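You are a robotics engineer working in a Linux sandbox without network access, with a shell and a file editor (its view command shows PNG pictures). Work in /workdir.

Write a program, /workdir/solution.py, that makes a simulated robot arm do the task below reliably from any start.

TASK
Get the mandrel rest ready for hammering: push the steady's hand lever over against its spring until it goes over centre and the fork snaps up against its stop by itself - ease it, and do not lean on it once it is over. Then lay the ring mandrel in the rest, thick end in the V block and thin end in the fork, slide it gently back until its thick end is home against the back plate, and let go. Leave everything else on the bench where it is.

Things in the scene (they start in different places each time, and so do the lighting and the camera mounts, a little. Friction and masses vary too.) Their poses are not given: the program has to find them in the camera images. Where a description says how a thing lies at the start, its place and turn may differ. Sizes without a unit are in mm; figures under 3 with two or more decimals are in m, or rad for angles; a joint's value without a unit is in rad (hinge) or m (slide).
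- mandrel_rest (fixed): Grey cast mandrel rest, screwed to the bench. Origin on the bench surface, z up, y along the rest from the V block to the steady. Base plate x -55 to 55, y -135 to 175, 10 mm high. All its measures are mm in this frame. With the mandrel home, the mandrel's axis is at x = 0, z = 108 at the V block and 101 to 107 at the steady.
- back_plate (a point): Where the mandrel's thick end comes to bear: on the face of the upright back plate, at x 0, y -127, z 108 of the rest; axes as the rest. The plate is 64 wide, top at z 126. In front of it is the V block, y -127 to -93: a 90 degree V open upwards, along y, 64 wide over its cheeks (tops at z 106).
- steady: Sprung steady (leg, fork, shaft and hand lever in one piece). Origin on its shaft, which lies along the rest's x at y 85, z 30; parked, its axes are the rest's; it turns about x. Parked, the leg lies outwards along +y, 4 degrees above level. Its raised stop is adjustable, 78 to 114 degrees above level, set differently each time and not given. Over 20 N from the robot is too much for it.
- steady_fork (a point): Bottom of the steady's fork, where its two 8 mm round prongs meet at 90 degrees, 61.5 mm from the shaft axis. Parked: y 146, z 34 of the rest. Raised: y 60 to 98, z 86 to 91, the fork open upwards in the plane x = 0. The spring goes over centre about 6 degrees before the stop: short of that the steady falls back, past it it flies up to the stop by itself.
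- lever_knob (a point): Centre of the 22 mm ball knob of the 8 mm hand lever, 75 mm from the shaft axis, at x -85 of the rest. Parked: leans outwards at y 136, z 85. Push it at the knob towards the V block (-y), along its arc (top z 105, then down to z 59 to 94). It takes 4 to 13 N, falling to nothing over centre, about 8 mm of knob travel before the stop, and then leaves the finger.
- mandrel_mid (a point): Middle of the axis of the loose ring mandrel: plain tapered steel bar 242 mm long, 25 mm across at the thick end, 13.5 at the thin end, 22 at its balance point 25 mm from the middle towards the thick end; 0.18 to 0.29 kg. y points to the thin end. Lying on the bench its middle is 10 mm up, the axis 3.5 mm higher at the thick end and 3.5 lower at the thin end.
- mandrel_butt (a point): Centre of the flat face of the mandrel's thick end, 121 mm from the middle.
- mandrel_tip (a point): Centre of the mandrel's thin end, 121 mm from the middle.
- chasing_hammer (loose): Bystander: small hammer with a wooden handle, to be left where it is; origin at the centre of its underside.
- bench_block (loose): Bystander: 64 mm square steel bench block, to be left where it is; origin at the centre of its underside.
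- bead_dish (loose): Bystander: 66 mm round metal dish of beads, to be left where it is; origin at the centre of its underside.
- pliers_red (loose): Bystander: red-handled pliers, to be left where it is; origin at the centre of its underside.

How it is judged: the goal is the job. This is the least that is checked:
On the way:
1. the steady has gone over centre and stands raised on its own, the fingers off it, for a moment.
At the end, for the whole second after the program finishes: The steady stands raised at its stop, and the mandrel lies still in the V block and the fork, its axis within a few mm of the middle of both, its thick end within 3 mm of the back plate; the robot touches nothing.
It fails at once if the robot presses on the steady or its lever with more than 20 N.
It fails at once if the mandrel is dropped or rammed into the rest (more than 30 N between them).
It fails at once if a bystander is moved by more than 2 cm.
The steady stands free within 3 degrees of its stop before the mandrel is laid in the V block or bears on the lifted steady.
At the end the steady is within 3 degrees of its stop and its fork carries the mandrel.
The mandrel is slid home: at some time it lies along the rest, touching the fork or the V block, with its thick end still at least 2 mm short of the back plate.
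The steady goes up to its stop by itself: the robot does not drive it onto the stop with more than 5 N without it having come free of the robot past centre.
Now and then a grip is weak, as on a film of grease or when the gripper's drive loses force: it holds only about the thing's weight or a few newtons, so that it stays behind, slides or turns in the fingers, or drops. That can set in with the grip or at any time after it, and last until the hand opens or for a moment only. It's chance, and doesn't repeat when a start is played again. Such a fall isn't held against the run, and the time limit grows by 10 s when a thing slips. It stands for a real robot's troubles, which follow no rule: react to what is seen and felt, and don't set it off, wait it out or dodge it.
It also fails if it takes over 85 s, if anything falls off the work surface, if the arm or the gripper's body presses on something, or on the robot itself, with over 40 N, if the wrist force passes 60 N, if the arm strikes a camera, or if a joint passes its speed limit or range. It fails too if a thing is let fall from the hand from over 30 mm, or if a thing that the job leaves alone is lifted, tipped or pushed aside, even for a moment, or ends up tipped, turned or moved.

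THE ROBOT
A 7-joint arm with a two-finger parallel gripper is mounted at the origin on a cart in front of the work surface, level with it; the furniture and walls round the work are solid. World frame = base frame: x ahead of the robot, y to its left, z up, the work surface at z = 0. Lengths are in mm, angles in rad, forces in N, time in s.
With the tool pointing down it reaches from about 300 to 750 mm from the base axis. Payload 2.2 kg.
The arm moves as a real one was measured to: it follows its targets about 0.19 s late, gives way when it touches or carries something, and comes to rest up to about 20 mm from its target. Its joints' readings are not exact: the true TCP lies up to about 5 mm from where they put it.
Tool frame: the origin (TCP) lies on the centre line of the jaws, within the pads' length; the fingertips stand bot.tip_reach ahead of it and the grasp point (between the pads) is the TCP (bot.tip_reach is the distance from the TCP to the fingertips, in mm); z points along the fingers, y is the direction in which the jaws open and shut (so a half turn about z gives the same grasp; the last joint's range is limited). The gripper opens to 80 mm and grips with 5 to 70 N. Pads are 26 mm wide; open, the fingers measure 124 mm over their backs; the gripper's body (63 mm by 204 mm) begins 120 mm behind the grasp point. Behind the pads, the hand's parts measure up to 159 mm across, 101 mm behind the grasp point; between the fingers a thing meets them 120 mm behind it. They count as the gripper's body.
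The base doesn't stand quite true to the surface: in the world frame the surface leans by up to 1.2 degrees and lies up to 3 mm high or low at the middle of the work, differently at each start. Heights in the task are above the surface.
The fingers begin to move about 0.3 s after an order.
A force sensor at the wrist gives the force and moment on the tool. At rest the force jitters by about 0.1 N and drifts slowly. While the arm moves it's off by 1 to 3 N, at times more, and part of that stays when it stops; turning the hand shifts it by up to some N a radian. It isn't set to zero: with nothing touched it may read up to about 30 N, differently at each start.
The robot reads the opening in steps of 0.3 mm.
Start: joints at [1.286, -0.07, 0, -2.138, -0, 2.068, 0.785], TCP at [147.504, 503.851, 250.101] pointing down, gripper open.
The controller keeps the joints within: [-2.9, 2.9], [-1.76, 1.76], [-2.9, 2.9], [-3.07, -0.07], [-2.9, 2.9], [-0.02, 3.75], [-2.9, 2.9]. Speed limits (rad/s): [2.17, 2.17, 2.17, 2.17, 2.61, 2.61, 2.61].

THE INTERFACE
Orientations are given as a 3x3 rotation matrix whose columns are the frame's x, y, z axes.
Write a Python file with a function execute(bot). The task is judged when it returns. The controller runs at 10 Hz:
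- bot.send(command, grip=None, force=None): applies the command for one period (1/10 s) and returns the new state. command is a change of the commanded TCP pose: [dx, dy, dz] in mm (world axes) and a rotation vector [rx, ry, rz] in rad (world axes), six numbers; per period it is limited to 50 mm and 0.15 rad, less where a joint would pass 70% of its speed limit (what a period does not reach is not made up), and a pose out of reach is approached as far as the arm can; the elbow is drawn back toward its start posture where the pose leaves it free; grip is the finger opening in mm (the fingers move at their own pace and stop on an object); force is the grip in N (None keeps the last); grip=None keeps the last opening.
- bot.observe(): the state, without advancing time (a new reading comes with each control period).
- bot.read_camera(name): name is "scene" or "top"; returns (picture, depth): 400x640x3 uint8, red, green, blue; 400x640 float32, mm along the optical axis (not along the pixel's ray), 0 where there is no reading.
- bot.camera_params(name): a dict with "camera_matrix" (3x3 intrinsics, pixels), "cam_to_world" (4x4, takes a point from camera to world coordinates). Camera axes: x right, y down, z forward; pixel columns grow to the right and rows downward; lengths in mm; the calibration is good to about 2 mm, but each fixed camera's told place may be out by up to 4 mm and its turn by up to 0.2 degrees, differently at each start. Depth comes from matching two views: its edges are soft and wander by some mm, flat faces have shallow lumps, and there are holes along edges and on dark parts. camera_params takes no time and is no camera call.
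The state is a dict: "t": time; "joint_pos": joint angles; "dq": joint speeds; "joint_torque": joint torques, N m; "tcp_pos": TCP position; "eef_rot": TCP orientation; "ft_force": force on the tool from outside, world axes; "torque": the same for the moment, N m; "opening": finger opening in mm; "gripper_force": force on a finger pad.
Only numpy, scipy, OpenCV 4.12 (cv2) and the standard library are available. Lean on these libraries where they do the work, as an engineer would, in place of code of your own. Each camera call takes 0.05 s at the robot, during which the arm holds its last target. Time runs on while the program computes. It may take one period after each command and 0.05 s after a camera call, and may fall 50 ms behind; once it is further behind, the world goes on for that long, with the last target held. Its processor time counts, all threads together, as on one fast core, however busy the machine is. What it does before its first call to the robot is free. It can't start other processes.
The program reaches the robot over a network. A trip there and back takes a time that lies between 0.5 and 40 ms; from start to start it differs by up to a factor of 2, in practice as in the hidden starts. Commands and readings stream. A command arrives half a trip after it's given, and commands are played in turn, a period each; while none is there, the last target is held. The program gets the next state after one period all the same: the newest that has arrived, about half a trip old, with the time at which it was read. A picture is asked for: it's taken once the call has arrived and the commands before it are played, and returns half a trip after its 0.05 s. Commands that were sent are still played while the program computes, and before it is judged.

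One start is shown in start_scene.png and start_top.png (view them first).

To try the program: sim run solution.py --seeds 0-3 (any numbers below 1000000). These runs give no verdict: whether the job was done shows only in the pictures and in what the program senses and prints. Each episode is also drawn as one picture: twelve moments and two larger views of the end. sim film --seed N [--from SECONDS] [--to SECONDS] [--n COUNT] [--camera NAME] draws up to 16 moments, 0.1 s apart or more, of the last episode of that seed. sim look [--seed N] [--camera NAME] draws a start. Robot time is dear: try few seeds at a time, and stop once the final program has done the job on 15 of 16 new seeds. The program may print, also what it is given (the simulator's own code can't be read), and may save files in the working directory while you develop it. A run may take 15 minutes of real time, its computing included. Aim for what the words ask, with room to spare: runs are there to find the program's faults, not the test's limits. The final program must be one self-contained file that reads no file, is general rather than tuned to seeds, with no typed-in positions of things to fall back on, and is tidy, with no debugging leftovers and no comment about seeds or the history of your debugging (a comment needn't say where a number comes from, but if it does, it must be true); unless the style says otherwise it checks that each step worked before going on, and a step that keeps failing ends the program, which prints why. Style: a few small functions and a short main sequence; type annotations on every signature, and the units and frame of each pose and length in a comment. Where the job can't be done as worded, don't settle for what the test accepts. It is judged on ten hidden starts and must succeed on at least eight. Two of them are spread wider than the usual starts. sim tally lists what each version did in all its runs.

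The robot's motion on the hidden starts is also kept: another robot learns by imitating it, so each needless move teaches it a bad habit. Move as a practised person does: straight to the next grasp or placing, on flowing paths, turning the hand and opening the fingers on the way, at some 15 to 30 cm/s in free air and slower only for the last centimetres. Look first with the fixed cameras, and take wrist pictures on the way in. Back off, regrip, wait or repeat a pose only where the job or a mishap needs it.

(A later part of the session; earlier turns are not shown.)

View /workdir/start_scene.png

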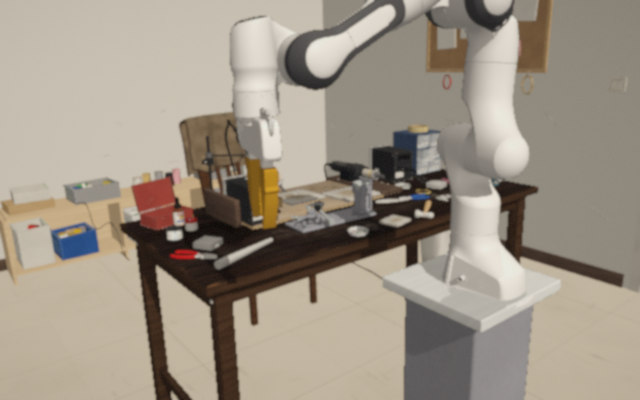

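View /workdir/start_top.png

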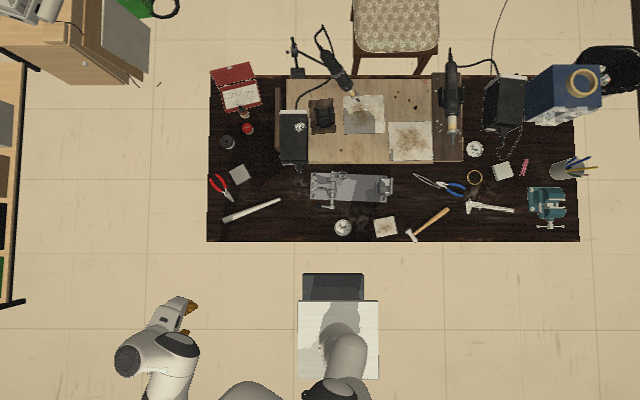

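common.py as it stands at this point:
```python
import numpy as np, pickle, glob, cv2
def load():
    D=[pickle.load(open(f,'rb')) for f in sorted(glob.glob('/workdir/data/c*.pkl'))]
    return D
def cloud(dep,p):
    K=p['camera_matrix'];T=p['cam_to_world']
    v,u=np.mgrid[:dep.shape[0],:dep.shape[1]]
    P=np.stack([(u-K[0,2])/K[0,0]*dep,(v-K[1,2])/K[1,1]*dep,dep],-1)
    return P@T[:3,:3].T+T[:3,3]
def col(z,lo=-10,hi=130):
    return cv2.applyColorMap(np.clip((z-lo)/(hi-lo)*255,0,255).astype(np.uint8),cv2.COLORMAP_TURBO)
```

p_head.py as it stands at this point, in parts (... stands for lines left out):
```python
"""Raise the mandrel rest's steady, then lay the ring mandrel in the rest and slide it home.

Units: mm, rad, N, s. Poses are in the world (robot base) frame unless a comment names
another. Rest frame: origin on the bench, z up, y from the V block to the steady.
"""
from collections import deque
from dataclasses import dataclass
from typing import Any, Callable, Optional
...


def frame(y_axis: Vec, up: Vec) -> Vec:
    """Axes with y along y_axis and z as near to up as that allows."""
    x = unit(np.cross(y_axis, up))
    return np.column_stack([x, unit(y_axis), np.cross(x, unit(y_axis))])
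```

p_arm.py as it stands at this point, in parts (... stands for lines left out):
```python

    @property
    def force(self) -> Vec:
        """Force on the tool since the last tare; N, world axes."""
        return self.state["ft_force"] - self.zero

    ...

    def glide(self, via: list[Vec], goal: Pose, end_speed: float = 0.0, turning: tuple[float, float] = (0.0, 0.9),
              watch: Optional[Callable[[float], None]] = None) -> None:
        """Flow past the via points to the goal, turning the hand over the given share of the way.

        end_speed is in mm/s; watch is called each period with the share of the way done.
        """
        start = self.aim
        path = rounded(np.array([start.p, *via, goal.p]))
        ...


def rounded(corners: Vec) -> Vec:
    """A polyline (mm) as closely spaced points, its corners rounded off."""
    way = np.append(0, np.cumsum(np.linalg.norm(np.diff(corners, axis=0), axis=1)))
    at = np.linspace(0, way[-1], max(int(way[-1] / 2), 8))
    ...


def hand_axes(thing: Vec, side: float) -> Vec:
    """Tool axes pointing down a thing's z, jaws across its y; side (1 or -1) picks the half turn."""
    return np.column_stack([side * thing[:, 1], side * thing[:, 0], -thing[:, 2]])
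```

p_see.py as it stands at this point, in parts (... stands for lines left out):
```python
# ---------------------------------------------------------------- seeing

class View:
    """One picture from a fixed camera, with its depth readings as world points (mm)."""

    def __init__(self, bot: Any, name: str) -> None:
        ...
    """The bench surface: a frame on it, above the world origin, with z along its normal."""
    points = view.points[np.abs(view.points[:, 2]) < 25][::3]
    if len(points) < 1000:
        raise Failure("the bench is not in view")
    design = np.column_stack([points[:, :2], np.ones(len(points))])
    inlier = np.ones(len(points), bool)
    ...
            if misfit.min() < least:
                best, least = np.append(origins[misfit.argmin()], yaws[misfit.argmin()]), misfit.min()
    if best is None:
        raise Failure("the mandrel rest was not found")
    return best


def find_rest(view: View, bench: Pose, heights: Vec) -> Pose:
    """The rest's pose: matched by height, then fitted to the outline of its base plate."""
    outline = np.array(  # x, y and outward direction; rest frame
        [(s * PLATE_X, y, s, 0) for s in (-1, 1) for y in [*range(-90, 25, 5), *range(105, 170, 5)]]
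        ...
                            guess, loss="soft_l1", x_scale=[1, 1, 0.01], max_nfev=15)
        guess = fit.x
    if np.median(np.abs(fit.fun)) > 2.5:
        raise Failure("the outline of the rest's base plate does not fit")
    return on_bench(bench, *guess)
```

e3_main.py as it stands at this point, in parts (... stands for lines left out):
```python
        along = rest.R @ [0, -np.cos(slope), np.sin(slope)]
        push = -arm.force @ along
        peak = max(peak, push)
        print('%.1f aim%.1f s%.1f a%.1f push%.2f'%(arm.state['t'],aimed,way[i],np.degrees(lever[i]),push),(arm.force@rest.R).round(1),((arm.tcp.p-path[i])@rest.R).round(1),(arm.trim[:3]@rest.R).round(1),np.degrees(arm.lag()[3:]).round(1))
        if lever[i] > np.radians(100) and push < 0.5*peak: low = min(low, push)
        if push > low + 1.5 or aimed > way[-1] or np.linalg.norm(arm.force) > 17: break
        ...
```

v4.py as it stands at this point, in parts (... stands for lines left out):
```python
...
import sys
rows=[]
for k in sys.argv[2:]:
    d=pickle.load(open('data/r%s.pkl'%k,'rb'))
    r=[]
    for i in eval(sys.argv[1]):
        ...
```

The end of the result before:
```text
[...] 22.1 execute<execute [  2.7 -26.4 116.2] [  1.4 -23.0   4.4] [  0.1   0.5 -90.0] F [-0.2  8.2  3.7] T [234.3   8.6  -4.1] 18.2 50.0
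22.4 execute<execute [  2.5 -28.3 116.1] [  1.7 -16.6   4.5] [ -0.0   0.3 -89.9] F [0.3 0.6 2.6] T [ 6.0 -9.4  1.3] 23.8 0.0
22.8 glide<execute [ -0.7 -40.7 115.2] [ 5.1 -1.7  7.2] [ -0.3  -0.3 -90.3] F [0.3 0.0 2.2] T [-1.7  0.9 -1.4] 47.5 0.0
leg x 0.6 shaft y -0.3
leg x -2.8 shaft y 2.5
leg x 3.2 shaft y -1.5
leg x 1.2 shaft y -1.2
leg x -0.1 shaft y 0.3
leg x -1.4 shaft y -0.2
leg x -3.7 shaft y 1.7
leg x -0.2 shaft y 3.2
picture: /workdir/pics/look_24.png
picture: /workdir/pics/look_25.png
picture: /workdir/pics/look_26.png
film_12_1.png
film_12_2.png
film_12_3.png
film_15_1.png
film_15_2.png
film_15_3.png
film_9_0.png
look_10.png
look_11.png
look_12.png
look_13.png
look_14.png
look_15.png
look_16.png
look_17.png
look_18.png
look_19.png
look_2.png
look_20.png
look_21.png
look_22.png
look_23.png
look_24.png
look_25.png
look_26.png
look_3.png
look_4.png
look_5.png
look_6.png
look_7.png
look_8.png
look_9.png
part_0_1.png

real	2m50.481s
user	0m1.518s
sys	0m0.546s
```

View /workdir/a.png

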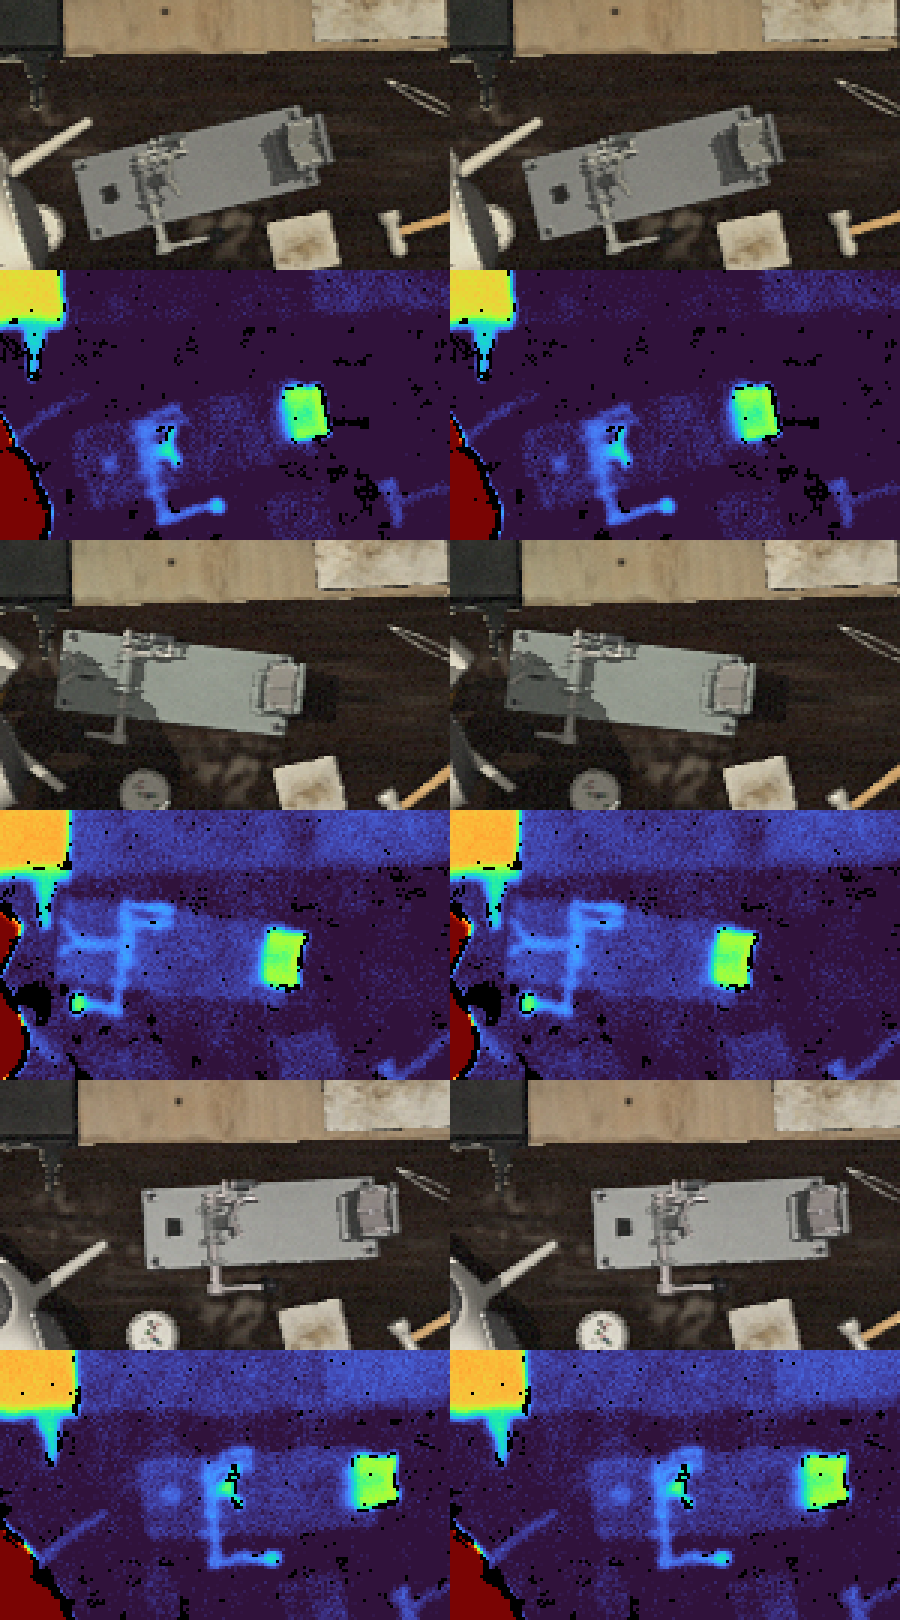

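```bash
cd /workdir; python3 -c "
import cv2,numpy as np
I=[cv2.imread('pics/look_%d.png'%i) for i in range(3,27)];print(I[0].shape)
k=I[0].shape[1]/640
I=[cv2.resize(cv2.resize(i,(640,400))[135:265,190:450],None,fx=1.7,fy=1.7) for i in I]
cv2.imwrite('a.png',np.vstack([np.hstack(I[r*4:r*4+4]) for r in range(6)]))"
```

View /workdir/a.png

```text
(400, 640, 3)
```

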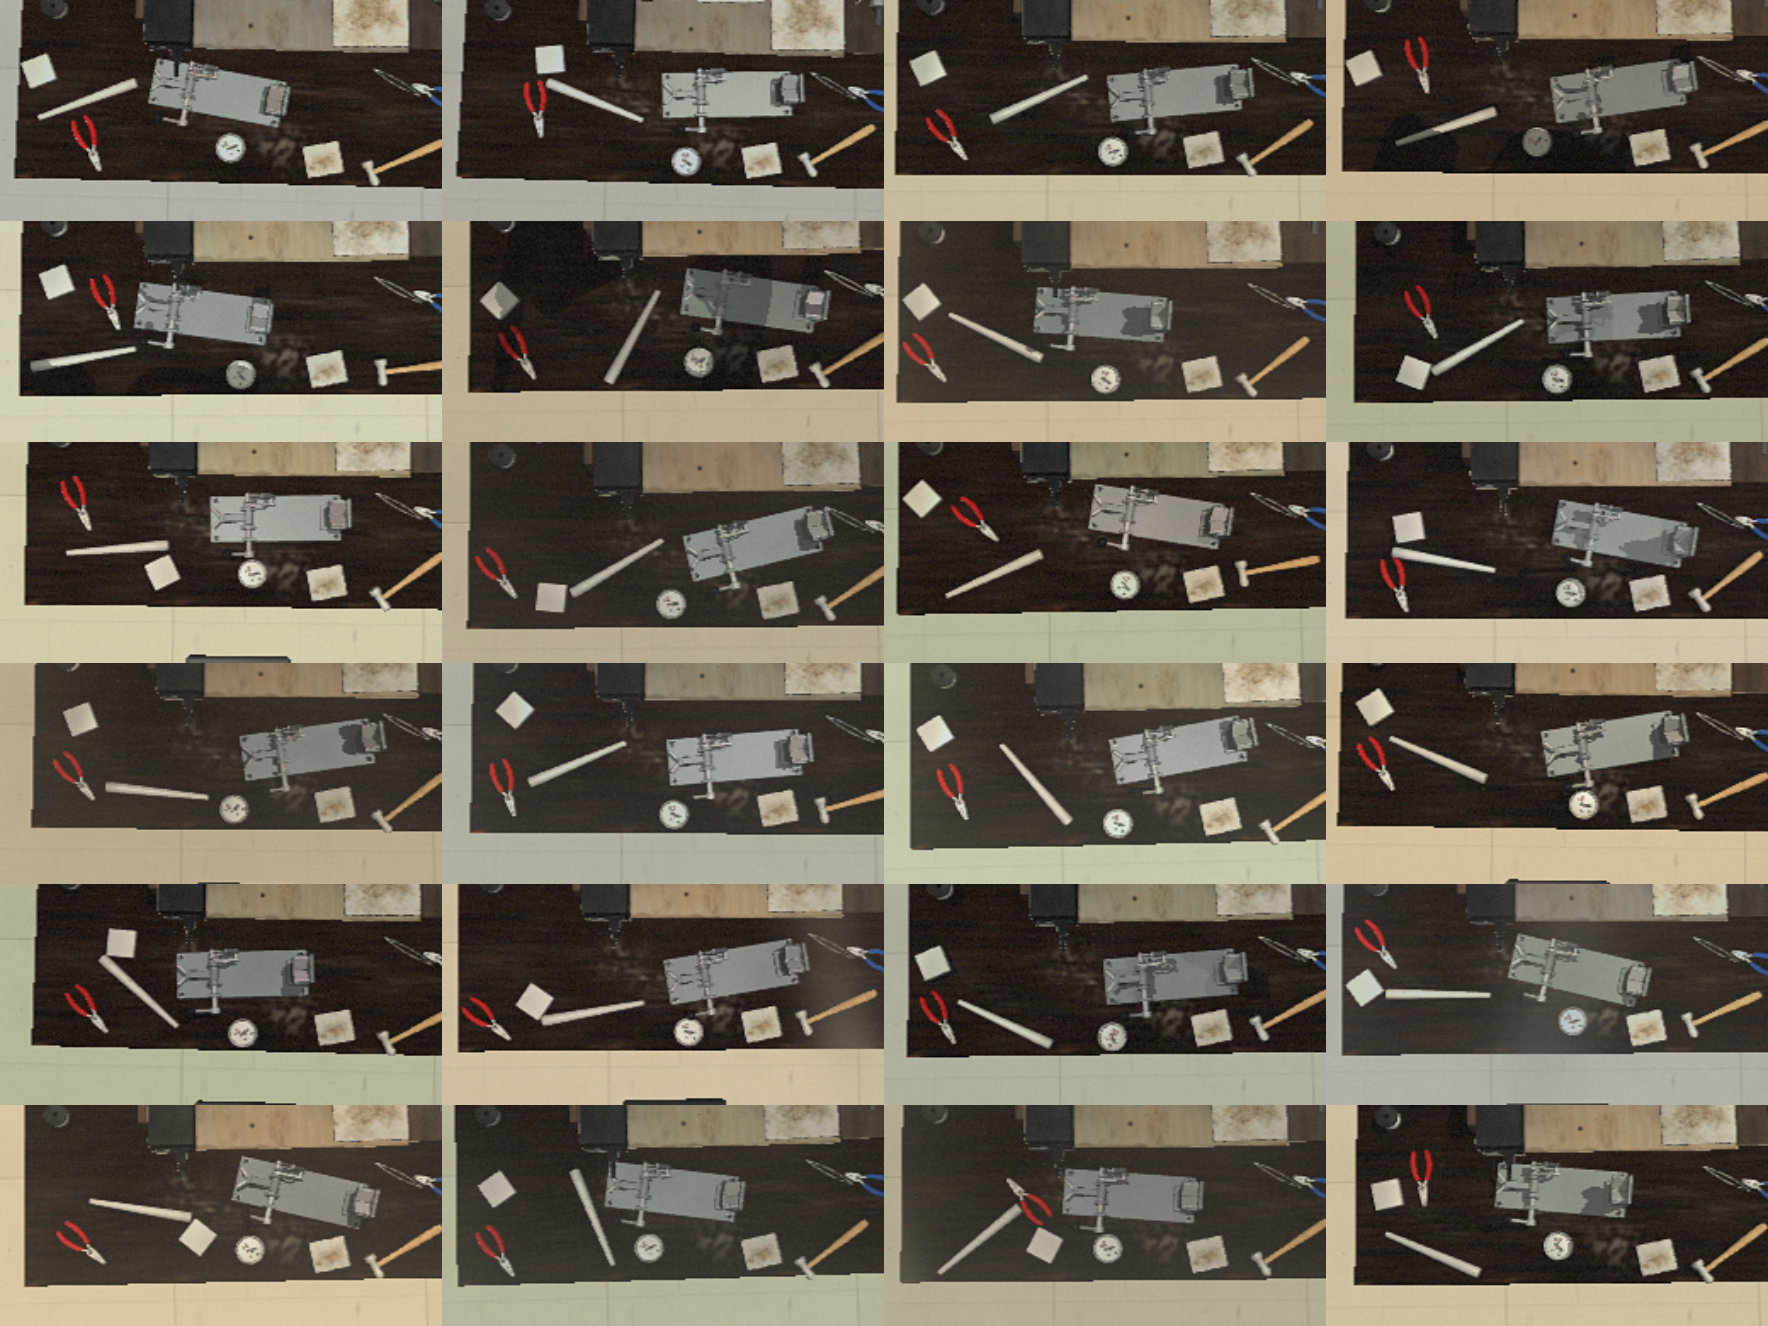

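```bash
cd /workdir; cat > solution.py <<'E'
"""Raise the mandrel rest's steady, then lay the ring mandrel in the rest and slide it home.

Units: mm, rad, N, s. Poses and points are in the world (robot base) frame unless a comment
names another. Rest frame: origin on the bench, z up, y from the V block to the steady.
Mandrel frame: origin at its middle, y towards the thin end, x level.
"""
from collections import deque
from dataclasses import dataclass
from typing import Any, Callable, Optional

import cv2
import numpy as np
from scipy import ndimage
from scipy.optimize import least_squares
from scipy.spatial.transform import Rotation
from scipy.stats import siegelslopes

Vec = np.ndarray
X, Y, UP = np.eye(3)

# The rest; mm, rest frame. Lever angles are about the shaft, from +y towards +z.
PLATE_X, PLATE_END_Y, PLATE_Z = 55.0, 175.0, 10.0
BACK_PLATE_Y, V_BLOCK_Y, AXIS_Z = -127.0, -110.0, 108.0
SHAFT_Y, SHAFT_Z = 85.0, 30.0
KNOB_X, KNOB_ARM, KNOB_RADIUS = -85.0, 75.0, 11.0
SEAT_ARM = 77.0  # from the shaft to the axis of a mandrel lying in the fork
LEVER_PARKED, LEVER_TO_LEG = np.radians(47.0), np.radians(43.0)
LAYING_GAP = 13.0  # left between the thick end and the back plate when laying

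# The mandrel; mm, mandrel frame.
HALF_LENGTH, BALANCE_Y = 121.0, -25.0
LYING_Z = 10.7  # height of the balance point above the bench it lies on

# The robot.
PERIOD = 0.1  # s
SPEED, ACCELERATION, TURN_SPEED = 280.0, 650.0, 1.25  # mm/s, mm/s^2, rad/s
TRIM_LIMIT = np.array([50.0, 50.0, 50.0, 0.1, 0.1, 0.1])  # mm and rad, world axes
SAG = 4.0  # mm that the arm hangs below its command
GIVE = 0.4  # mm that the command yields per period to each N of unwanted force
GRIP_FORCE = 50.0  # N
PAD_HALF_WIDTH = 13.0  # mm, along the tool's x
OPEN, PUSHING_GAP, EMPTY = 48.0, 6.0, 11.0  # finger openings, mm; the lever is thicker than the gap

# Maps cover the arm's reach ahead of the cart; mm, x and y of the bench frame.
REGION = np.array([[250.0, -620.0], [850.0, 700.0]])
CELL = 4.0  # mm

ATTEMPTS = 5


class Failure(Exception):
    """The job cannot be finished."""


class Mishap(Exception):
    """A step went wrong in a way that a fresh look and another try may mend."""


# ---------------------------------------------------------------- geometry

@dataclass
class Pose:
    """A frame: origin p (mm) and axes R (columns), both in the world frame."""
    p: Vec
    R: Vec

    def world(self, local: Any) -> Vec:
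        return np.asarray(local, float) @ self.R.T + self.p

    def local(self, world: Vec) -> Vec:
        return (world - self.p) @ self.R

    def moved(self, shift: Vec) -> "Pose":
        return Pose(self.p + shift, self.R)


def turn(rotvec: Vec) -> Vec:
    return Rotation.from_rotvec(rotvec).as_matrix()


def unit(v: Vec) -> Vec:
    return v / (np.linalg.norm(v) + 1e-9)


def heading(v: Vec) -> float:
    return np.arctan2(v[1], v[0])


def frame(y_axis: Vec, up: Vec) -> Vec:
    """Axes with y along y_axis and z as near to up as that allows."""
    x, y = unit(np.cross(y_axis, up)), unit(y_axis)
    return np.column_stack([x, y, np.cross(x, y)])


def difference(to: Pose, start: Pose) -> Vec:
    """The shift (mm) and rotation vector from one pose to another, world axes."""
    return np.append(to.p - start.p, Rotation.from_matrix(to.R @ start.R.T).as_rotvec())


def distances(path: Vec) -> Vec:
    """Distance (mm) along a polyline to each of its points."""
    return np.append(0, np.cumsum(np.linalg.norm(np.diff(path, axis=0), axis=1)))


def sample(path: Vec, keys: Vec, at: Any) -> Vec:
    """The points of a polyline where its keys (distances or times) take the given values."""
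    return np.stack([np.interp(at, keys, axis) for axis in path.T], axis=-1)


def rounded(corners: Vec) -> Vec:
    """A polyline (mm) as closely spaced points, its corners rounded off."""
    way = distances(corners)
    points = sample(corners, way, np.linspace(0, way[-1], max(int(way[-1] / 2), 8)))
    padded = np.pad(points, ((50, 50), (0, 0)), "reflect", reflect_type="odd")
    return ndimage.gaussian_filter1d(padded, 12.0, axis=0)[50:-50]


def on_bench(bench: Pose, x: float, y: float, yaw: float) -> Pose:
    """The world pose of a frame that stands on the bench at (x, y, yaw) of the bench frame."""
    return Pose(bench.world([x, y, 0]), bench.R @ turn(yaw * UP))


def hand_axes(thing: Vec, side: float) -> Vec:
    """Tool axes pointing down a thing's z, jaws across its y; side (1 or -1) picks the half turn."""
    return np.column_stack([side * thing[:, 1], side * thing[:, 0], -thing[:, 2]])


# ---------------------------------------------------------------- seeing

class View:
    """One picture from a fixed camera, with its depth readings as world points (mm)."""

    def __init__(self, bot: Any, name: str) -> None:
        picture, depth = bot.read_camera(name)
        params = bot.camera_params(name)
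        self.K, to_world = params["camera_matrix"], params["cam_to_world"]
        self.camera = Pose(to_world[:3, 3], to_world[:3, :3])
        self.log_grey = np.log(cv2.cvtColor(picture, cv2.COLOR_RGB2GRAY).astype(np.float32) + 40)
        v, u = np.nonzero((depth > 0) & (depth < self.camera.p[2] + 60 if name == "top" else depth < 2100))
        rays = np.column_stack([u, v, np.ones(len(u))]) @ np.linalg.inv(self.K).T
        points = self.camera.world(rays * depth[v, u, None])
        keep = (points[:, 2] > -40) & ((points[:, :2] > REGION[0]) & (points[:, :2] < REGION[1])).all(1)
        colours = picture[v[keep], u[keep]].astype(np.float32)
        self.points = points[keep]
        self.saturation = 1 - (colours.min(1) + 1) / (colours.max(1) + 1)

    def brightness(self, points: Vec) -> Vec:
        """Log grey level, in which shadows keep their contrast, at world points (..., 3)."""
        c = self.camera.local(points) @ self.K.T
        return ndimage.map_coordinates(self.log_grey, [c[..., 1] / c[..., 2], c[..., 0] / c[..., 2]],
                                       order=1, mode="nearest")


class Map:
    """Values of a view's points, laid out over the bench; small gaps take their nearest reading."""

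    def __init__(self, view: View, bench: Pose, values: Optional[Vec] = None) -> None:
        """Without values, maps the height above the bench in mm."""
        self.bench = bench
        local = bench.local(view.points)
        values = local[:, 2] if values is None else values
        shape = ((REGION[1] - REGION[0]) / CELL).astype(int) + 1
        cells = np.clip(np.rint((local[:, :2] - REGION[0]) / CELL).astype(int), 0, shape - 1)
        grid = np.full(shape, np.nan, np.float32)
        order = np.argsort(local[:, 2])
        grid[tuple(cells[order].T)] = values[order]
        gap, nearest = ndimage.distance_transform_edt(np.isnan(grid), return_indices=True)
        self.grid = np.where(gap <= 3, grid[tuple(nearest)], 0).astype(np.float32)

    def at(self, points: Vec) -> Vec:
        """The values over world points (..., 3)."""
        cells = (self.bench.local(points)[..., :2] - REGION[0]) / CELL
        return ndimage.map_coordinates(self.grid, np.moveaxis(cells, -1, 0), order=1)


def falls(signal: Callable[[Vec], Vec], points: Vec, outward: Vec, reach: float) -> tuple[Vec, Vec]:
    """Steps (mm) along outward from each world point, and how steeply the signal falls at each."""
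    steps = np.arange(-reach, reach + 0.1, 0.5)
    profile = signal(points[:, None] + steps[:, None] * outward[..., None, :])
    return steps, -ndimage.gaussian_filter1d(profile, 3.0, axis=1, order=1, mode="nearest")


def edges(signal: Callable[[Vec], Vec], points: Vec, outward: Vec, reach: float) -> Vec:
    """How far (mm) along outward from each world point the signal falls most steeply."""
    steps, fall = falls(signal, points, outward, reach)
    return steps[fall.argmax(1)]


def find_bench(view: View) -> Pose:
    """The bench frame: on the surface, above the world origin, z along its normal."""
    points = view.points[np.abs(view.points[:, 2]) < 28][::3]
    if len(points) < 1000:
        raise Failure("the bench is not in view")
    design = np.column_stack([points[:, :2], np.ones(len(points))])
    inlier = np.ones(len(points), bool)
    for below, above in ((20, 4), (12, 3), (8, 3), (6, 3), (5, 3), (4, 3.5), (4, 4), (4, 4)):
        plane = np.linalg.lstsq(design[inlier], points[inlier, 2], rcond=None)[0]
        height = points[:, 2] - design @ plane
        inlier = (height > -below) & (height < above)
    return Pose(plane[2] * UP, frame(Y + plane[1] * UP, UP - plane[0] * X - plane[1] * Y))


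def match_rest(heights: Map) -> Vec:
    """The rest's rough (x, y, yaw) in the bench frame, from its heights."""
    model = np.array(  # points on top of it; mm, rest frame
        [(x, y, 108) for x in (-22, 0, 22) for y in (-122, -104)]
        + [(x, y, 5) for x in (-50, 50) for y in (-115, -90)]
        + [(x, y, PLATE_Z) for x in (-30, 0, 30) for y in (-60, -30, 0, 30)]
        + [(x, SHAFT_Y, 37) for x in range(-80, 50, 10)]
        + [(0, y, 35) for y in range(100, 150, 10)] + [(KNOB_X, 136, 90)] * 3, float)
    _, _, stats, centres = cv2.connectedComponentsWithStats((np.abs(heights.grid - 112) < 25).astype(np.uint8))
    areas = stats[:, cv2.CC_STAT_AREA] * CELL ** 2
    blocks = REGION[0] + CELL * centres[(areas > 1200) & (areas < 7000), ::-1]
    yaws = np.radians(np.arange(-180, 180, 1.5))
    turns = Rotation.from_rotvec(np.outer(yaws, UP)).as_matrix()
    best, least = None, 14.0
    for block in blocks:
        for block_y in (-120, -114, -108):
            origins = np.append(block, 0) - turns @ (block_y * Y)
            seen = heights.at(heights.bench.world(origins[:, None] + model @ turns.transpose(0, 2, 1)))
            misfit = np.minimum(np.abs(seen - model[:, 2]), 30).mean(1)
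            i = misfit.argmin()
            if misfit[i] < least:
                best, least = np.append(origins[i, :2], yaws[i]), misfit[i]
    if best is None:
        raise Failure("the mandrel rest was not found")
    return best


def find_rest(view: View, heights: Map) -> Pose:
    """The rest's pose: matched by height, then fitted to the outline of its base plate."""
    sides = [(s, y) for s in (-1, 1) for y in [*range(-90, 25, 5), *range(105, 170, 5)]]
    end = range(-48, 50, 4)
    rim = np.array([(s * PLATE_X, y, PLATE_Z) for s, y in sides] + [(x, PLATE_END_Y, PLATE_Z) for x in end])
    outward = np.array([s * X for s, _ in sides] + [Y for _ in end])
    bench, guess = heights.bench, match_rest(heights)
    for reach in (14.0, 6.0):
        rest = on_bench(bench, *guess)
        offsets = edges(view.brightness, rest.world(rim), outward @ rest.R.T, reach)
        seen = rest.world(rim + offsets[:, None] * outward)
        fit = least_squares(lambda q: ((on_bench(bench, *q).local(seen) - rim) * outward).sum(1),
                            guess, loss="soft_l1", x_scale=[1, 1, 0.01], max_nfev=15)
        guess = fit.x
    if np.median(np.abs(fit.fun)) > 2.5:
        raise Failure("the outline of the rest's base plate does not fit")
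    return on_bench(bench, *guess)


def raised_lever(view: View, rest: Pose) -> Optional[float]:
    """The lever's angle if the steady is seen raised, else None."""
    x, y, z = rest.local(view.points).T
    knob = (np.abs(x - KNOB_X) < 13) & (z > 50) & (np.abs(np.hypot(y - SHAFT_Y, z - SHAFT_Z - 7) - KNOB_ARM) < 12)
    over = knob & (y < SHAFT_Y - 20)
    if over.sum() < 4 or over.sum() < knob.sum() / 2:
        return None
    return np.clip(np.arccos(max((np.median(y[over]) - SHAFT_Y) / KNOB_ARM, -1)), *np.radians([121, 157]))


def find_ridges(heights: Map, saturation: Map) -> list[Pose]:
    """Level poses on the bench under long, colourless ridges, the most marked first."""
    side = int(np.hypot(*heights.grid.shape)) + 2
    length, flank = int(2 * HALF_LENGTH / CELL) - 3, int(20 / CELL)
    smooth = cv2.GaussianBlur(heights.grid, (0, 0), 0.7)
    grey = (cv2.blur(saturation.grid, (3, 3)) < 0.3).astype(np.float32)
    size = np.array(smooth.shape[::-1])
    found = []
    for angle in range(0, 180, 5):
        warp = cv2.getRotationMatrix2D(tuple(size / 2), angle, 1)
        warp[:, 2] += (side - size) / 2
        height, colourless = (cv2.warpAffine(grid, warp, (side, side)) for grid in (smooth, grey))
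        ridge = height - np.maximum(np.roll(height, flank, 0), np.roll(height, -flank, 0))
        _, score, _, at = cv2.minMaxLoc(cv2.blur(np.clip(ridge, -2, 12) * colourless, (length, 1)))
        back = cv2.invertAffineTransform(warp)
        middle = REGION[0] + CELL * (back @ [*at, 1])[::-1]
        found.append((score, on_bench(heights.bench, *middle, -np.arctan2(back[1, 0], back[0, 0]))))
    return [pose for score, pose in sorted(found, key=lambda f: -f[0])[:12] if score > 4.5]


def fit_mandrel(view: View, heights: Map, pose: Pose) -> Optional[Pose]:
    """The mandrel's pose, fitted to the outline of the ridge over pose; None if that is something else."""
    bench, up = heights.bench, heights.bench.R[:, 2]
    stations = np.arange(-100.0, 101.0, 5.0)

    def signal(points: Vec) -> Vec:
        sunk = heights.at(points) - bench.local(points)[..., 2] - 9
        return view.brightness(points) + 0.025 * np.clip(sunk, -20, 0)

    for reach in (12.0, 8.0, 6.0):
        axis, across = pose.world(np.outer(stations, Y)), pose.R[:, 0]
        tops = np.max([heights.at(axis + shift * across) for shift in (-3, 0, 3)], axis=0)
        rise, height = siegelslopes(tops - 9.5 - bench.local(axis)[:, 2], stations)
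        pose = Pose(pose.p + height * up, frame(pose.R[:, 1] + rise * up, up))
        axis = pose.world(np.outer(stations, Y))
        left, right = (edges(signal, axis + 9.5 * out, out, reach) for out in (-across, across))
        swing, offset = siegelslopes((right - left) / 2, stations)
        widening, width = siegelslopes(19.0 + left + right, stations)
        along = unit(pose.R[:, 1] + swing * across)
        middle, outward = pose.p + offset * across, np.array([-along, along])
        steps, fall = falls(signal, middle + HALF_LENGTH * outward, outward, 3 * reach)
        pose = Pose(middle + steps[(fall[0, ::-1] + fall[1]).argmax()] * along, frame(along, up))
    straight = np.median(np.abs((right - left) / 2 - swing * stations - offset)) < 1.5
    if not (straight and 14 < width < 24 and 0.02 < abs(widening) < 0.09):
        return None
    along = -np.sign(widening) * along + 0.024 * up  # its top line slopes more than its axis
    if bench.local(pose.p)[2] < 15:  # it lies on the bench
        level = unit(along - (along @ up) * up)
        return Pose(pose.p + (10 - bench.local(pose.p)[2]) * up, frame(level - 0.029 * up, up))
    return Pose(pose.p, frame(along, up))


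def find_mandrel(view: View, heights: Map) -> Optional[Pose]:
    fits = (fit_mandrel(view, heights, ridge)
            for ridge in find_ridges(heights, Map(view, heights.bench, view.saturation)))
    return next((fit for fit in fits if fit), None)


def seen_tilt(view: View, rest: Pose, expected: Pose) -> Optional[float]:
    """How far the mandrel is turned about its x from where it is expected; None if it is not there."""
    x, y, z = rest.local(view.points).T
    clutter = (z < 60) | (view.saturation > 0.4) | ((np.abs(x) < 45) & (y < -82) & (z < 136))
    points = expected.local(view.points[~clutter]) - BALANCE_Y * Y
    arm = np.hypot(points[:, 1], points[:, 2])
    points = points[(np.abs(points[:, 0]) < 24) & (arm > 28) & (arm < 155)]
    best, most = None, 30
    for tilt in np.radians(np.arange(-90, 90, 1.0)):
        along, off = (points @ turn(tilt * X))[:, 1:].T
        counts = np.histogram(off, np.arange(-24, 25, 2))[0]
        count = np.convolve(counts, [1, 2, 3, 4, 4, 3, 2, 1], "same").max() / 4
        if count > most:
            best, most = tilt, count
    print('tilt', best and round(np.degrees(best)), most, len(points))
    return best


@dataclass
class Site:
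    """What the top camera shows of the fixed things, and what touch has added."""
    bench: Pose
    rest: Pose
    tall: Map  # greatest height (mm) within about 25 mm of each place
    offset: Vec  # mm, world axes: where the robot finds a thing, less where the camera puts it
    lever: Optional[float] = None  # the lever's angle while the steady is known to be raised

    def reached(self, seen: Pose) -> Pose:
        return seen.moved(self.offset)

    def seat(self, gap: float) -> Pose:
        """The mandrel lying in the rest, gap mm short of the back plate, as the camera would put it."""
        leg = self.lever - LEVER_TO_LEG
        block = np.array([0, V_BLOCK_Y, AXIS_Z])
        along = unit(np.array([0, SHAFT_Y + SEAT_ARM * np.cos(leg), SHAFT_Z + SEAT_ARM * np.sin(leg)]) - block)
        middle = block + (BACK_PLATE_Y + gap + HALF_LENGTH - V_BLOCK_Y) * along
        return Pose(self.rest.world(middle), self.rest.R @ frame(along, UP))


def survey(bot: Any) -> tuple[Site, Pose]:
    """The site and the mandrel's pose, from the top camera."""
    for _ in range(3):
        view = View(bot, "top")
        bench = find_bench(view)
        heights, tall = Map(view, bench), Map(view, bench)
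        mandrel = find_mandrel(view, heights)
        if mandrel:
            tall.grid = cv2.dilate(cv2.medianBlur(tall.grid * (tall.grid < 300), 3), np.ones((11, 11)))
            return Site(bench, find_rest(view, heights), tall, np.zeros(3)), mandrel
    raise Failure("the mandrel was not found")


# ---------------------------------------------------------------- moving

class Arm:
    """Streams TCP poses, trimming the commands so that the soft arm gets to where it is aimed."""

    def __init__(self, bot: Any) -> None:
        self.bot = bot
        self.state = bot.observe()
        self.aim, self.sent = self.tcp, self.tcp.moved(SAG * UP)
        self.trim = np.append(SAG * UP, np.zeros(3))  # command less aim; mm and rotation vector
        self.aims = deque([self.aim] * 3, maxlen=3)  # the arm follows about two periods late
        self.states = deque([self.state] * 3, maxlen=3)
        self.zero = self.state["ft_force"]
        self.opening, self.grip = self.state["opening"], GRIP_FORCE  # as ordered; mm and N

    @property
    def tcp(self) -> Pose:
        return Pose(self.state["tcp_pos"], self.state["eef_rot"])

    @property
    def force(self) -> Vec:
        """Force on the tool since the last tare; N, world axes."""
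        return self.state["ft_force"] - self.zero

    @property
    def velocity(self) -> Vec:
        """The TCP's, over the last two periods; mm/s, world axes."""
        return (self.states[-1]["tcp_pos"] - self.states[0]["tcp_pos"]) / (2 * PERIOD)

    def tare(self) -> None:
        self.zero = np.mean([state["ft_force"] for state in self.states], axis=0)

    def step(self, aim: Pose, gain: float = 0.25, along: Vec = UP, gain_along: Optional[float] = None) -> None:
        """Aim at a pose for one period.

        gain is the share of the arm's error that is added to the trim; gain_along takes its
        place in the world direction along.
        """
        error = difference(self.aims[0], self.tcp)
        self.trim += gain * error
        if gain_along is not None:
            self.trim[:3] += (gain_along - gain) * (error[:3] @ along) * along
        self.trim = np.clip(self.trim, -TRIM_LIMIT, TRIM_LIMIT)
        target = Pose(aim.p + self.trim[:3], turn(self.trim[3:]) @ aim.R)
        self.state = self.bot.send(difference(target, self.sent), grip=self.opening, force=self.grip)
        self.aim, self.sent = aim, target
        self.aims.append(aim)
        self.states.append(self.state)

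    def relax(self) -> None:
        """Stop pressing: aim at where the TCP is."""
        self.aim = Pose(self.tcp.p, self.aim.R)
        self.aims.extend([self.aim] * 3)
        self.trim[:3] = SAG * UP

    def open_fingers(self, opening: float) -> None:
        """Stay put until the fingers are well clear of what they held; opening in mm."""
        self.opening = opening
        for _ in range(10):
            self.step(self.aim, 0.0)
            if self.state["opening"] > 28:
                return
        raise Failure("the fingers do not open")

    def close_fingers(self) -> None:
        """Stay put until the fingers have closed on the mandrel."""
        self.opening, self.grip = 0.0, GRIP_FORCE
        for _ in range(12):
            self.step(self.aim, 0.1, gain_along=0.0)
            before, now = self.states[-2]["opening"], self.state["opening"]
            if now < 30 and abs(now - before) < 1:
                break
        if not EMPTY < self.state["opening"] < 30:
            raise Mishap("the fingers did not close on the mandrel")

    def check_grip(self) -> None:
        if self.state["opening"] < EMPTY:
            raise Mishap("the mandrel slipped out of the fingers")

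    def wrist_angle(self, goal: Pose) -> float:
        """The last joint's angle at a goal with the tool pointing down; within half a turn of 0."""
        now = self.tcp
        angle = (self.state["joint_pos"][6] + heading(goal.p) - heading(now.p)
                 - heading(goal.R[:, 1]) + heading(now.R[:, 1]))
        return (angle + np.pi) % (2 * np.pi) - np.pi

    def spin_to(self, goal: Pose) -> float:
        """The turn about the vertical that reaches a goal within the last joint's range."""
        return self.state["joint_pos"][6] - self.wrist_angle(goal) + heading(goal.p) - heading(self.tcp.p)

    def glide(self, via: list[Vec], goal: Pose, end_speed: float = 0.0, turning: tuple[float, float] = (0.0, 0.9),
              watch: Optional[Callable[[], None]] = None) -> None:
        """Flow past the via points to the goal, turning the hand over the given share of the way.

        end_speed is in mm/s; watch is called each period.
        """
        start = self.aim
        path = rounded(np.array([start.p, *via, goal.p]))
        way = distances(path)
        spin = self.spin_to(goal)
        tilt = Rotation.from_matrix(goal.R @ (turn(spin * UP) @ start.R).T).as_rotvec()
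        share = ndimage.gaussian_filter1d(np.interp(way / way[-1], turning, [0, 1]), 6.0, mode="nearest")
        share = (share - share[0]) / (share[-1] - share[0])
        turn_rate = np.gradient(share, way) * (abs(spin) + np.linalg.norm(tilt))
        bend = np.linalg.norm(np.gradient(np.gradient(path, way, axis=0), way, axis=0), axis=1)
        limit = np.minimum(SPEED, np.minimum(TURN_SPEED / (turn_rate + 1e-9), np.sqrt(1200 / (bend + 1e-9))))
        limit[0] = min(np.linalg.norm(self.aims[-1].p - self.aims[-2].p) / PERIOD, 60.0)
        limit[-1] = end_speed
        ahead = way - way[:, None]
        speed = np.sqrt((limit ** 2 + ACCELERATION * np.where(ahead > 0, ahead, -2 * ahead)).min(1))
        times = np.append(0, np.cumsum(2 * np.diff(way) / (speed[1:] + speed[:-1])))
        for t in np.linspace(0, times[-1], int(np.ceil(times[-1] / PERIOD)) + 1)[1:]:
            u = np.interp(t, times, share)
            travel = self.aims[-1].p - self.aims[0].p
            self.step(Pose(sample(path, times, t), turn(u * tilt) @ turn(u * spin * UP) @ start.R),
                      0.25, unit(travel), 0.2 if np.linalg.norm(travel) < 15 else 0.05)
            if watch:
                watch()


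# ---------------------------------------------------------------- the steady

def pushing_path(tip_reach: float, depth: float) -> tuple[Vec, Vec]:
    """Lever angles, and the TCP (mm, rest frame) at each while upright fingers push the knob.

    The fingertips start depth mm below the knob's centre. The knob rolls down the fingers'
    side until it reaches their tips, which then ride round the shaft with it.
    """
    lever = np.arange(LEVER_PARKED, np.radians(170), 0.005)
    beyond = lever - LEVER_PARKED - depth / KNOB_RADIUS
    riding = np.maximum(beyond, 0)
    y = SHAFT_Y + KNOB_ARM * np.cos(lever) + KNOB_RADIUS * np.cos(riding) + PAD_HALF_WIDTH
    z = SHAFT_Z + KNOB_ARM * np.sin(lever) + KNOB_RADIUS * (np.sin(riding) + beyond - riding) + tip_reach
    return lever, np.column_stack([np.full(len(y), KNOB_X), y, z])


def touch_knob(arm: Arm, site: Site, contact: Vec) -> None:
    """Come up to the parked knob, expected with the TCP at contact (rest frame); note where it is felt."""
    rest = site.reached(site.rest)
    inward = -rest.R[:, 1]
    ready = Pose(rest.world(contact + 18 * Y), hand_axes(rest.R, 1))
    via = [ready.p - 50 * inward + 12 * UP]
    if rest.local(arm.aim.p)[1] < contact[1] + 60:
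        via.insert(0, via[0] + 110 * UP)
    arm.opening = PUSHING_GAP
    arm.glide(via, ready, end_speed=35, turning=(0.0, 0.7))
    arm.tare()
    free = [arm.state["ft_force"]] * 2
    for _ in range(14):
        arm.step(arm.aim.moved(3 * inward))
        if -arm.force @ inward > 1.5:
            site.offset = site.offset + (contact[1] - rest.local(arm.tcp.p)[1]) * inward
            print('knob', (rest.local(arm.tcp.p) - contact).round(1), arm.force.round(1))
            return
        free.append(arm.state["ft_force"])
        arm.zero = np.median(free[-6:-1], axis=0)
    raise Mishap("the fingers did not find the lever's knob")


def ease_over(arm: Arm, rest: Pose, lever: Vec, path: Vec, overrun: float) -> None:
    """Follow the knob's arc (path, rest frame) until overrun mm past where its force dies away."""
    path = rest.world(path)
    way = distances(path)
    aimed, peak, level, fading = 4.0, 1.0, 0.0, []  # mm along the path; N; N; (mm, N)
    for _ in range(120):
        i = np.linalg.norm(path - arm.tcp.p, axis=1).argmin()
        climb = np.clip(np.pi / 2 - lever[i], np.radians(-40), np.radians(12))
        along = rest.R @ [0, -np.cos(climb), np.sin(climb)]
        push = -arm.force @ along
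        print('%.1f aim%.1f s%.1f a%.1f push%.2f'%(arm.state['t'],aimed,way[i],np.degrees(lever[i]),push),(arm.force@rest.R).round(1),((arm.tcp.p-path[i])@rest.R).round(1),(arm.trim[:3]@rest.R).round(1))
        if np.linalg.norm(arm.force) > 18:
            raise Mishap("the lever is too stiff")
        if lever[i] < np.radians(95):
            if lever[i] > np.radians(62) and push < 0.25 * peak:
                raise Mishap("the fingers slipped off the knob")
            level = peak = max(peak, push)
        elif push < level:
            arm.trim[:3] -= 1.5 * (level - push) * along  # unwind the soft arm as the load falls
            level = push
        if level < 0.6 * peak:
            if push > level + 1.3 and level < 0.25 * peak:
                return  # the lever has flown ahead and is met again at its stop
            if level > 0.1 * peak or len(fading) < 3:
                fading.append((way[i], push))
            if len(fading) >= 3 and level < max(0.15 * peak, 1.0):
                slope, intercept = np.polyfit(*np.array(fading[-8:]).T, 1)
                if way[i] >= overrun + np.clip(-intercept / min(slope, -1e-3), way[i] - 5, fading[-1][0] + 8):
                    return
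        if i == len(way) - 1:
            return
        aimed = min(aimed + PERIOD * (13 + 32 * min(level / peak, 1) ** 2), way[i] + 14)
        if push > 1.5:
            arm.trim[:3] += GIVE * (arm.force + push * along)
        arm.step(Pose(sample(path, way, aimed), arm.aim.R), 0.12, along, 0.3)
    raise Mishap("the lever does not go over")


def raise_steady(arm: Arm, site: Site, tries: int) -> None:
    """Push the lever over centre; after each failed try, from a little lower and a little further."""
    lever, path = pushing_path(arm.bot.tip_reach, 17.0 + 3.0 * min(tries, 2))
    try:
        touch_knob(arm, site, path[0])
        ease_over(arm, site.reached(site.rest), lever, path, 1.5 + 3.0 * tries)
    finally:
        arm.relax()


# ---------------------------------------------------------------- the mandrel

def hand_on(arm: Arm, mandrel: Pose, side: float, tilt: float = 0.0, roll: float = 0.0) -> Pose:
    """The TCP that holds a mandrel at its balance point.

    tilt is how far the mandrel has turned in the fingers; roll leans the hand about its axis.
    """
    axes = mandrel.R @ turn(-tilt * X) @ turn(roll * Y)
    return Pose(mandrel.world(BALANCE_Y * Y) + (arm.bot.tip_reach - LYING_Z) * axes[:, 2], hand_axes(axes, side))


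def plan_grasp(arm: Arm, site: Site, mandrel: Pose) -> tuple[Pose, float]:
    """The TCP and side that keep the gripper's body clear and need least turning, there and at the rest."""
    body = np.array([(x, y, -120.0) for x in (-25, 25) for y in range(-100, 101, 20)])  # mm, tool frame
    laid = Pose(site.rest.world(AXIS_Z * UP), site.rest.R)

    def cost(side: float) -> float:
        angles = [arm.state["joint_pos"][6], *(arm.wrist_angle(hand_on(arm, m, side)) for m in (mandrel, laid))]
        return np.abs(np.diff(angles)).sum() + 100 * max(np.abs(angles).max() - 2.65, 0)

    side = min((1.0, -1.0), key=cost)
    for roll in (0.0, 0.1, -0.1, 0.2, -0.2):
        grasp = hand_on(arm, mandrel, side, roll=roll)
        corners = grasp.world(body)
        if (site.bench.local(corners)[:, 2] - site.tall.at(corners)).min() > 0:
            return site.reached(grasp), side
    raise Failure("there is no room for the hand over the mandrel")


def pick(arm: Arm, site: Site, mandrel: Pose) -> float:
    """Grip the mandrel where it lies, checking on the steady meanwhile. Returns the hand's side."""
    grasp, side = plan_grasp(arm, site, mandrel)
    back, up = -grasp.R[:, 2], site.bench.R[:, 2]
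    on_the_bench = site.bench.local(mandrel.p)[2] < 15
    clear = arm.aim.p + max(160 - site.bench.local(arm.aim.p)[2], 1) * up
    above = grasp.p + (95 if on_the_bench else 60) * back
    arm.opening = OPEN
    arm.glide([clear + 20 * unit(above - clear), above], grasp.moved(16 * back), end_speed=35, turning=(0.15, 0.75))
    arm.tare()
    while arm.force @ back < 2.5 and (arm.aim.p - grasp.p) @ back > (-20 if on_the_bench else 1):
        arm.step(arm.aim.moved(-2.8 * back), 0.3, back, 0.0)
    early = (arm.tcp.p - grasp.p) @ up
    print('touch', grasp.local(arm.tcp.p).round(1), arm.force.round(1))
    if arm.force @ back >= 2.5:
        arm.relax()
        arm.aim = Pose(grasp.p + (early + 1) * up, grasp.R)
    arm.opening = 0.0
    arm.step(arm.aim, 0.0)
    site.lever = raised_lever(View(arm.bot, "top"), site.rest)
    print('lever', site.lever and np.degrees(site.lever))
    if site.lever is None:
        raise Mishap("the steady did not stay up")
    arm.close_fingers()
    if on_the_bench:
        site.offset = site.offset + early * up
    print('grip', arm.state['opening'], arm.state['gripper_force'])
    return side


def carrying_height(site: Site, start: Pose, goal: Pose, spin: float) -> float:
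    """The TCP's height above the bench (mm) at which the swinging mandrel clears everything."""
    along = np.outer(np.arange(-HALF_LENGTH, HALF_LENGTH + 1, 20) - BALANCE_Y, start.R[:, 1])
    swept = [start.p + f * (goal.p - start.p) + along @ turn(np.clip(f + lead, 0, 1) * spin * UP).T
             for f in np.linspace(0, 1, 20) for lead in (-0.15, 0, 0.15)]
    return max(site.tall.at(np.array(swept)).max() + 42, 165.0)


def carry(arm: Arm, site: Site, mandrel: Pose, goal: Pose) -> None:
    """Lift the mandrel from where it lay and bring the TCP to the goal, over everything between."""
    bench, up = site.bench, site.bench.R[:, 2]
    height = carrying_height(site, Pose(arm.aim.p, mandrel.R), goal, arm.spin_to(goal))
    via = [p + max(height - bench.local(p)[2], 10) * up for p in (arm.aim.p, goal.p)]
    way = distances(np.array([arm.aim.p, *via, goal.p]))
    print('height', height, way.round())
    arm.glide(via, goal, turning=(0.6 * way[1] / way[-1], 0.96), watch=arm.check_grip)


def bear_down(arm: Arm, rest: Pose, advance: float = 0.0) -> None:
    """One period of settling the mandrel into both Vs, with little more than its weight.

    advance is a move along the rest's y, in mm.
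    """
    sideways, _, support = arm.force @ rest.R
    arm.step(arm.aim.moved(rest.R @ [GIVE * sideways, advance, 1.2 * GIVE * (support - 3.4)]), 0.0)
    arm.check_grip()


def lower(arm: Arm, rest: Pose, seated: Pose) -> bool:
    """Lower the mandrel until the rest carries it; True if the TCP is then about at seated."""
    up = rest.R[:, 2]
    arm.tare()
    while arm.force @ up < 1.4 and (height := (arm.aim.p - seated.p) @ up) > -22:
        arm.step(arm.aim.moved(-np.clip(0.2 * height, 2.2, 6.0) * up), 0.25, up, 0.0)
        arm.check_grip()
    for _ in range(20):
        if arm.force @ up > 2.6 and abs(arm.velocity @ up) < 4:
            break
        bear_down(arm, rest)
    print('seat', ((arm.tcp.p - seated.p) @ rest.R).round(1), (arm.force @ rest.R).round(1))
    return abs((arm.tcp.p - seated.p) @ up) < 14


def put_back(arm: Arm, site: Site, mandrel: Pose, side: float, tilt: float) -> None:
    """Set the mandrel, which sits badly in the fingers, down where it was picked up."""
    spot = site.reached(hand_on(arm, mandrel, side, np.clip(tilt, -0.6, 0.6)))
    arm.glide([arm.aim.p + 50 * UP, spot.p + 200 * UP], spot.moved(160 * UP), end_speed=60, watch=arm.check_grip)
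    arm.tare()
    while arm.force[2] < 12 and arm.aim.p[2] > spot.p[2] - 4:
        arm.step(arm.aim.moved(-(6 if arm.force[2] < 2 else 3) * UP), 0.2, gain_along=0.0)
    arm.relax()


def lay(arm: Arm, site: Site, mandrel: Pose, side: float) -> None:
    """Carry the mandrel over the rest, check how it sits in the fingers, and lay it in."""
    up, gap, tilt = site.rest.R[:, 2], LAYING_GAP, 0.0
    hover = 42 * up
    carry(arm, site, mandrel, site.reached(hand_on(arm, site.seat(gap), side)).moved(hover))
    for _ in range(4):
        seen = seen_tilt(View(arm.bot, "scene"), site.rest, site.seat(gap).moved(hover))
        arm.step(arm.aim)
        arm.check_grip()
        if seen is not None and abs(seen) > 0.09:
            tilt += seen
            if abs(tilt) > 0.6:
                break
        elif lower(arm, site.rest, site.reached(hand_on(arm, site.seat(gap), side, tilt))):
            return
        else:  # the thick end has most likely landed on top of the back plate
            gap += 10
            arm.relax()
        goal = site.reached(hand_on(arm, site.seat(gap), side, tilt)).moved(hover)
        arm.glide([goal.p + 8 * up], goal, watch=arm.check_grip)
    put_back(arm, site, mandrel, side, tilt)
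    raise Mishap("the mandrel sat badly in the fingers")


def slide_home(arm: Arm, site: Site) -> None:
    """Slide the mandrel back until the back plate stops it; take a new grip if the fingers slide instead."""
    rest = site.rest
    for _ in range(3):
        start, advance = arm.tcp.p, -7.0  # the first advance takes up the arm's give
        for _ in range(45):
            bear_down(arm, rest, advance)
            advance = -2.0
            travel = (start - arm.tcp.p) @ rest.R[:, 1]
            if arm.force @ rest.R[:, 1] > 7.5 and np.linalg.norm(arm.velocity) < 4:
                print('home', travel.round(1), (arm.force @ rest.R).round(1), arm.state['opening'])
                return
            if travel > LAYING_GAP + 20:
                break
        print("the fingers slid on the mandrel; taking a new grip")
        arm.relax()
        arm.open_fingers(36.0)
        arm.glide([], Pose(start + 1e-3 * UP, arm.aim.R))
        arm.close_fingers()
    raise Mishap("the mandrel does not come home")


def let_go(arm: Arm, site: Site) -> None:
    """Open the fingers, lift them clear and check that the mandrel stays in the rest."""
    arm.relax()
    arm.aim = arm.aim.moved(-4 * site.rest.R[:, 1])
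    arm.open_fingers(OPEN)
    arm.glide([], arm.aim.moved(65 * UP))
    tilt = seen_tilt(View(arm.bot, "scene"), site.rest, site.seat(0.0))
    if tilt is None or abs(tilt) > 0.12:
        raise Mishap("the mandrel did not stay in the rest")


def look_again(arm: Arm, site: Site) -> Pose:
    """Draw the hand back out of the top camera's view; find the steady, and the mandrel once it lies still."""
    arm.relax()
    if EMPTY < arm.state["opening"] < 30:
        arm.open_fingers(OPEN)
    here = arm.aim.p
    aside = Pose(np.array([REGION[0, 0] + 60, here[1], 220.0]), frame(arm.aim.R[:, 1] * [1, 1, 0], -UP))
    arm.glide([np.array([*here[:2], max(here[2] + 10, 200.0)])], aside, turning=(0.3, 1.0))
    before = None
    for _ in range(12):
        arm.step(arm.aim)
        view = View(arm.bot, "top")
        site.lever = raised_lever(view, site.rest)
        mandrel = find_mandrel(view, Map(view, site.bench))
        if mandrel and before and np.abs(difference(mandrel, before) / [2, 2, 4, 0.06, 0.06, 0.02]).max() < 1:
            return mandrel
        before = mandrel
    raise Failure("the mandrel was not found again")


# ---------------------------------------------------------------- the job

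def do_job(bot: Any) -> None:
    site, mandrel = survey(bot)
    arm = Arm(bot)
    pushes = 0
    for attempt in range(ATTEMPTS):
        if attempt:
            mandrel = look_again(arm, site)
        try:
            if site.lever is None:
                pushes += 1
                raise_steady(arm, site, pushes - 1)
            side = pick(arm, site, mandrel)
            lay(arm, site, mandrel, side)
            slide_home(arm, site)
            let_go(arm, site)
            return
        except Mishap as mishap:
            print(f"{arm.state['t']:.1f} s: {mishap}")
    raise Failure(f"still not done after {ATTEMPTS} attempts")


def execute(bot: Any) -> None:
    try:
        do_job(bot)
        print("done: the steady is up and the mandrel is home")
    except Failure as failure:
        print(f"giving up: {failure}")
E
cat > t4.py <<'E'
from common import *
import time
from solution import *
class B:
    def __init__(s,d,k=0):s.d=d;s.k=k
    def read_camera(s,n):return s.d[n][s.k]
    def camera_params(s,n):return s.d[n+'_p']
class PB:
    def __init__(s,d,i):s.d=d;s.i=i
    def read_camera(s,n):return s.d['pics'][s.i][1]
    def camera_params(s,n):return s.d['cp'][n]
if __name__=='__main__':
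  for d in load():
    t=time.process_time();s,m=survey(B(d));print(s.rest.p.round(1),m.p.round(1),m.R[:,1].round(3),time.process_time()-t)
  for k in '49658 45290 44521'.split():
    d=pickle.load(open('data/r%s.pkl'%k,'rb'));s,m=survey(PB(d,0))
    l=raised_lever(View(PB(d,1),'top'),s.rest);print(l and np.degrees(l),raised_lever(View(PB(d,0),'top'),s.rest));s.lever=l or 2.3
    t=time.process_time()
    seen_tilt(View(PB(d,3),'scene'),s.rest,s.seat(13).moved(40*UP));print(time.process_time()-t)
    seen_tilt(View(PB(d,-1),'scene'),s.rest,s.seat(0))
E
export OMP_NUM_THREADS=1 OPENBLAS_NUM_THREADS=1; python3 t4.py
```

```text
[ 5.928e+02 -1.562e+02  1.000e-01] [594.8 287.9  14.9] [ 0.007 -0.999 -0.04 ] 0.37407434000000017
[592.6 -31.8   1.6] [536.1 233.9  15.3] [-0.651 -0.758 -0.044] 0.32196150999999973
[ 590.7 -143.7   -1.3] [496.4 182.1   7.9] [ 0.579 -0.815 -0.02 ] 0.29660880999999995
[543.5 -65.1  -7.5] [546.6 196.3   2.7] [ 0.534 -0.845 -0.038] 0.30758069999999993
[581.9 -15.3  -8.9] [525.9 292.6   6.4] [-0.585 -0.81  -0.042] 0.3183937400000003
[602.8 -67.8  -2.1] [498.1 285.9   7.7] [ 0.64  -0.767 -0.034] 0.3124371800000003
[579.5 -64.4   2.1] [450.5 368.4  14.4] [ 0.319  0.947 -0.031] 0.28106760899999994
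[586.2 -43.6   0.6] [518.5 257.7  14.4] [ 0.145 -0.988 -0.043] 0.26534732900000035
153.6281929163713 None
tilt 81 76.0 176
0.03325497899999963
tilt 0.0 59.25 108
None None
tilt 81 72.0 194
0.03243675100000054
tilt None 30 112
153.65980575706067 None
tilt 77 64.5 188
0.03291954999999991
tilt -2 56.25 128
```

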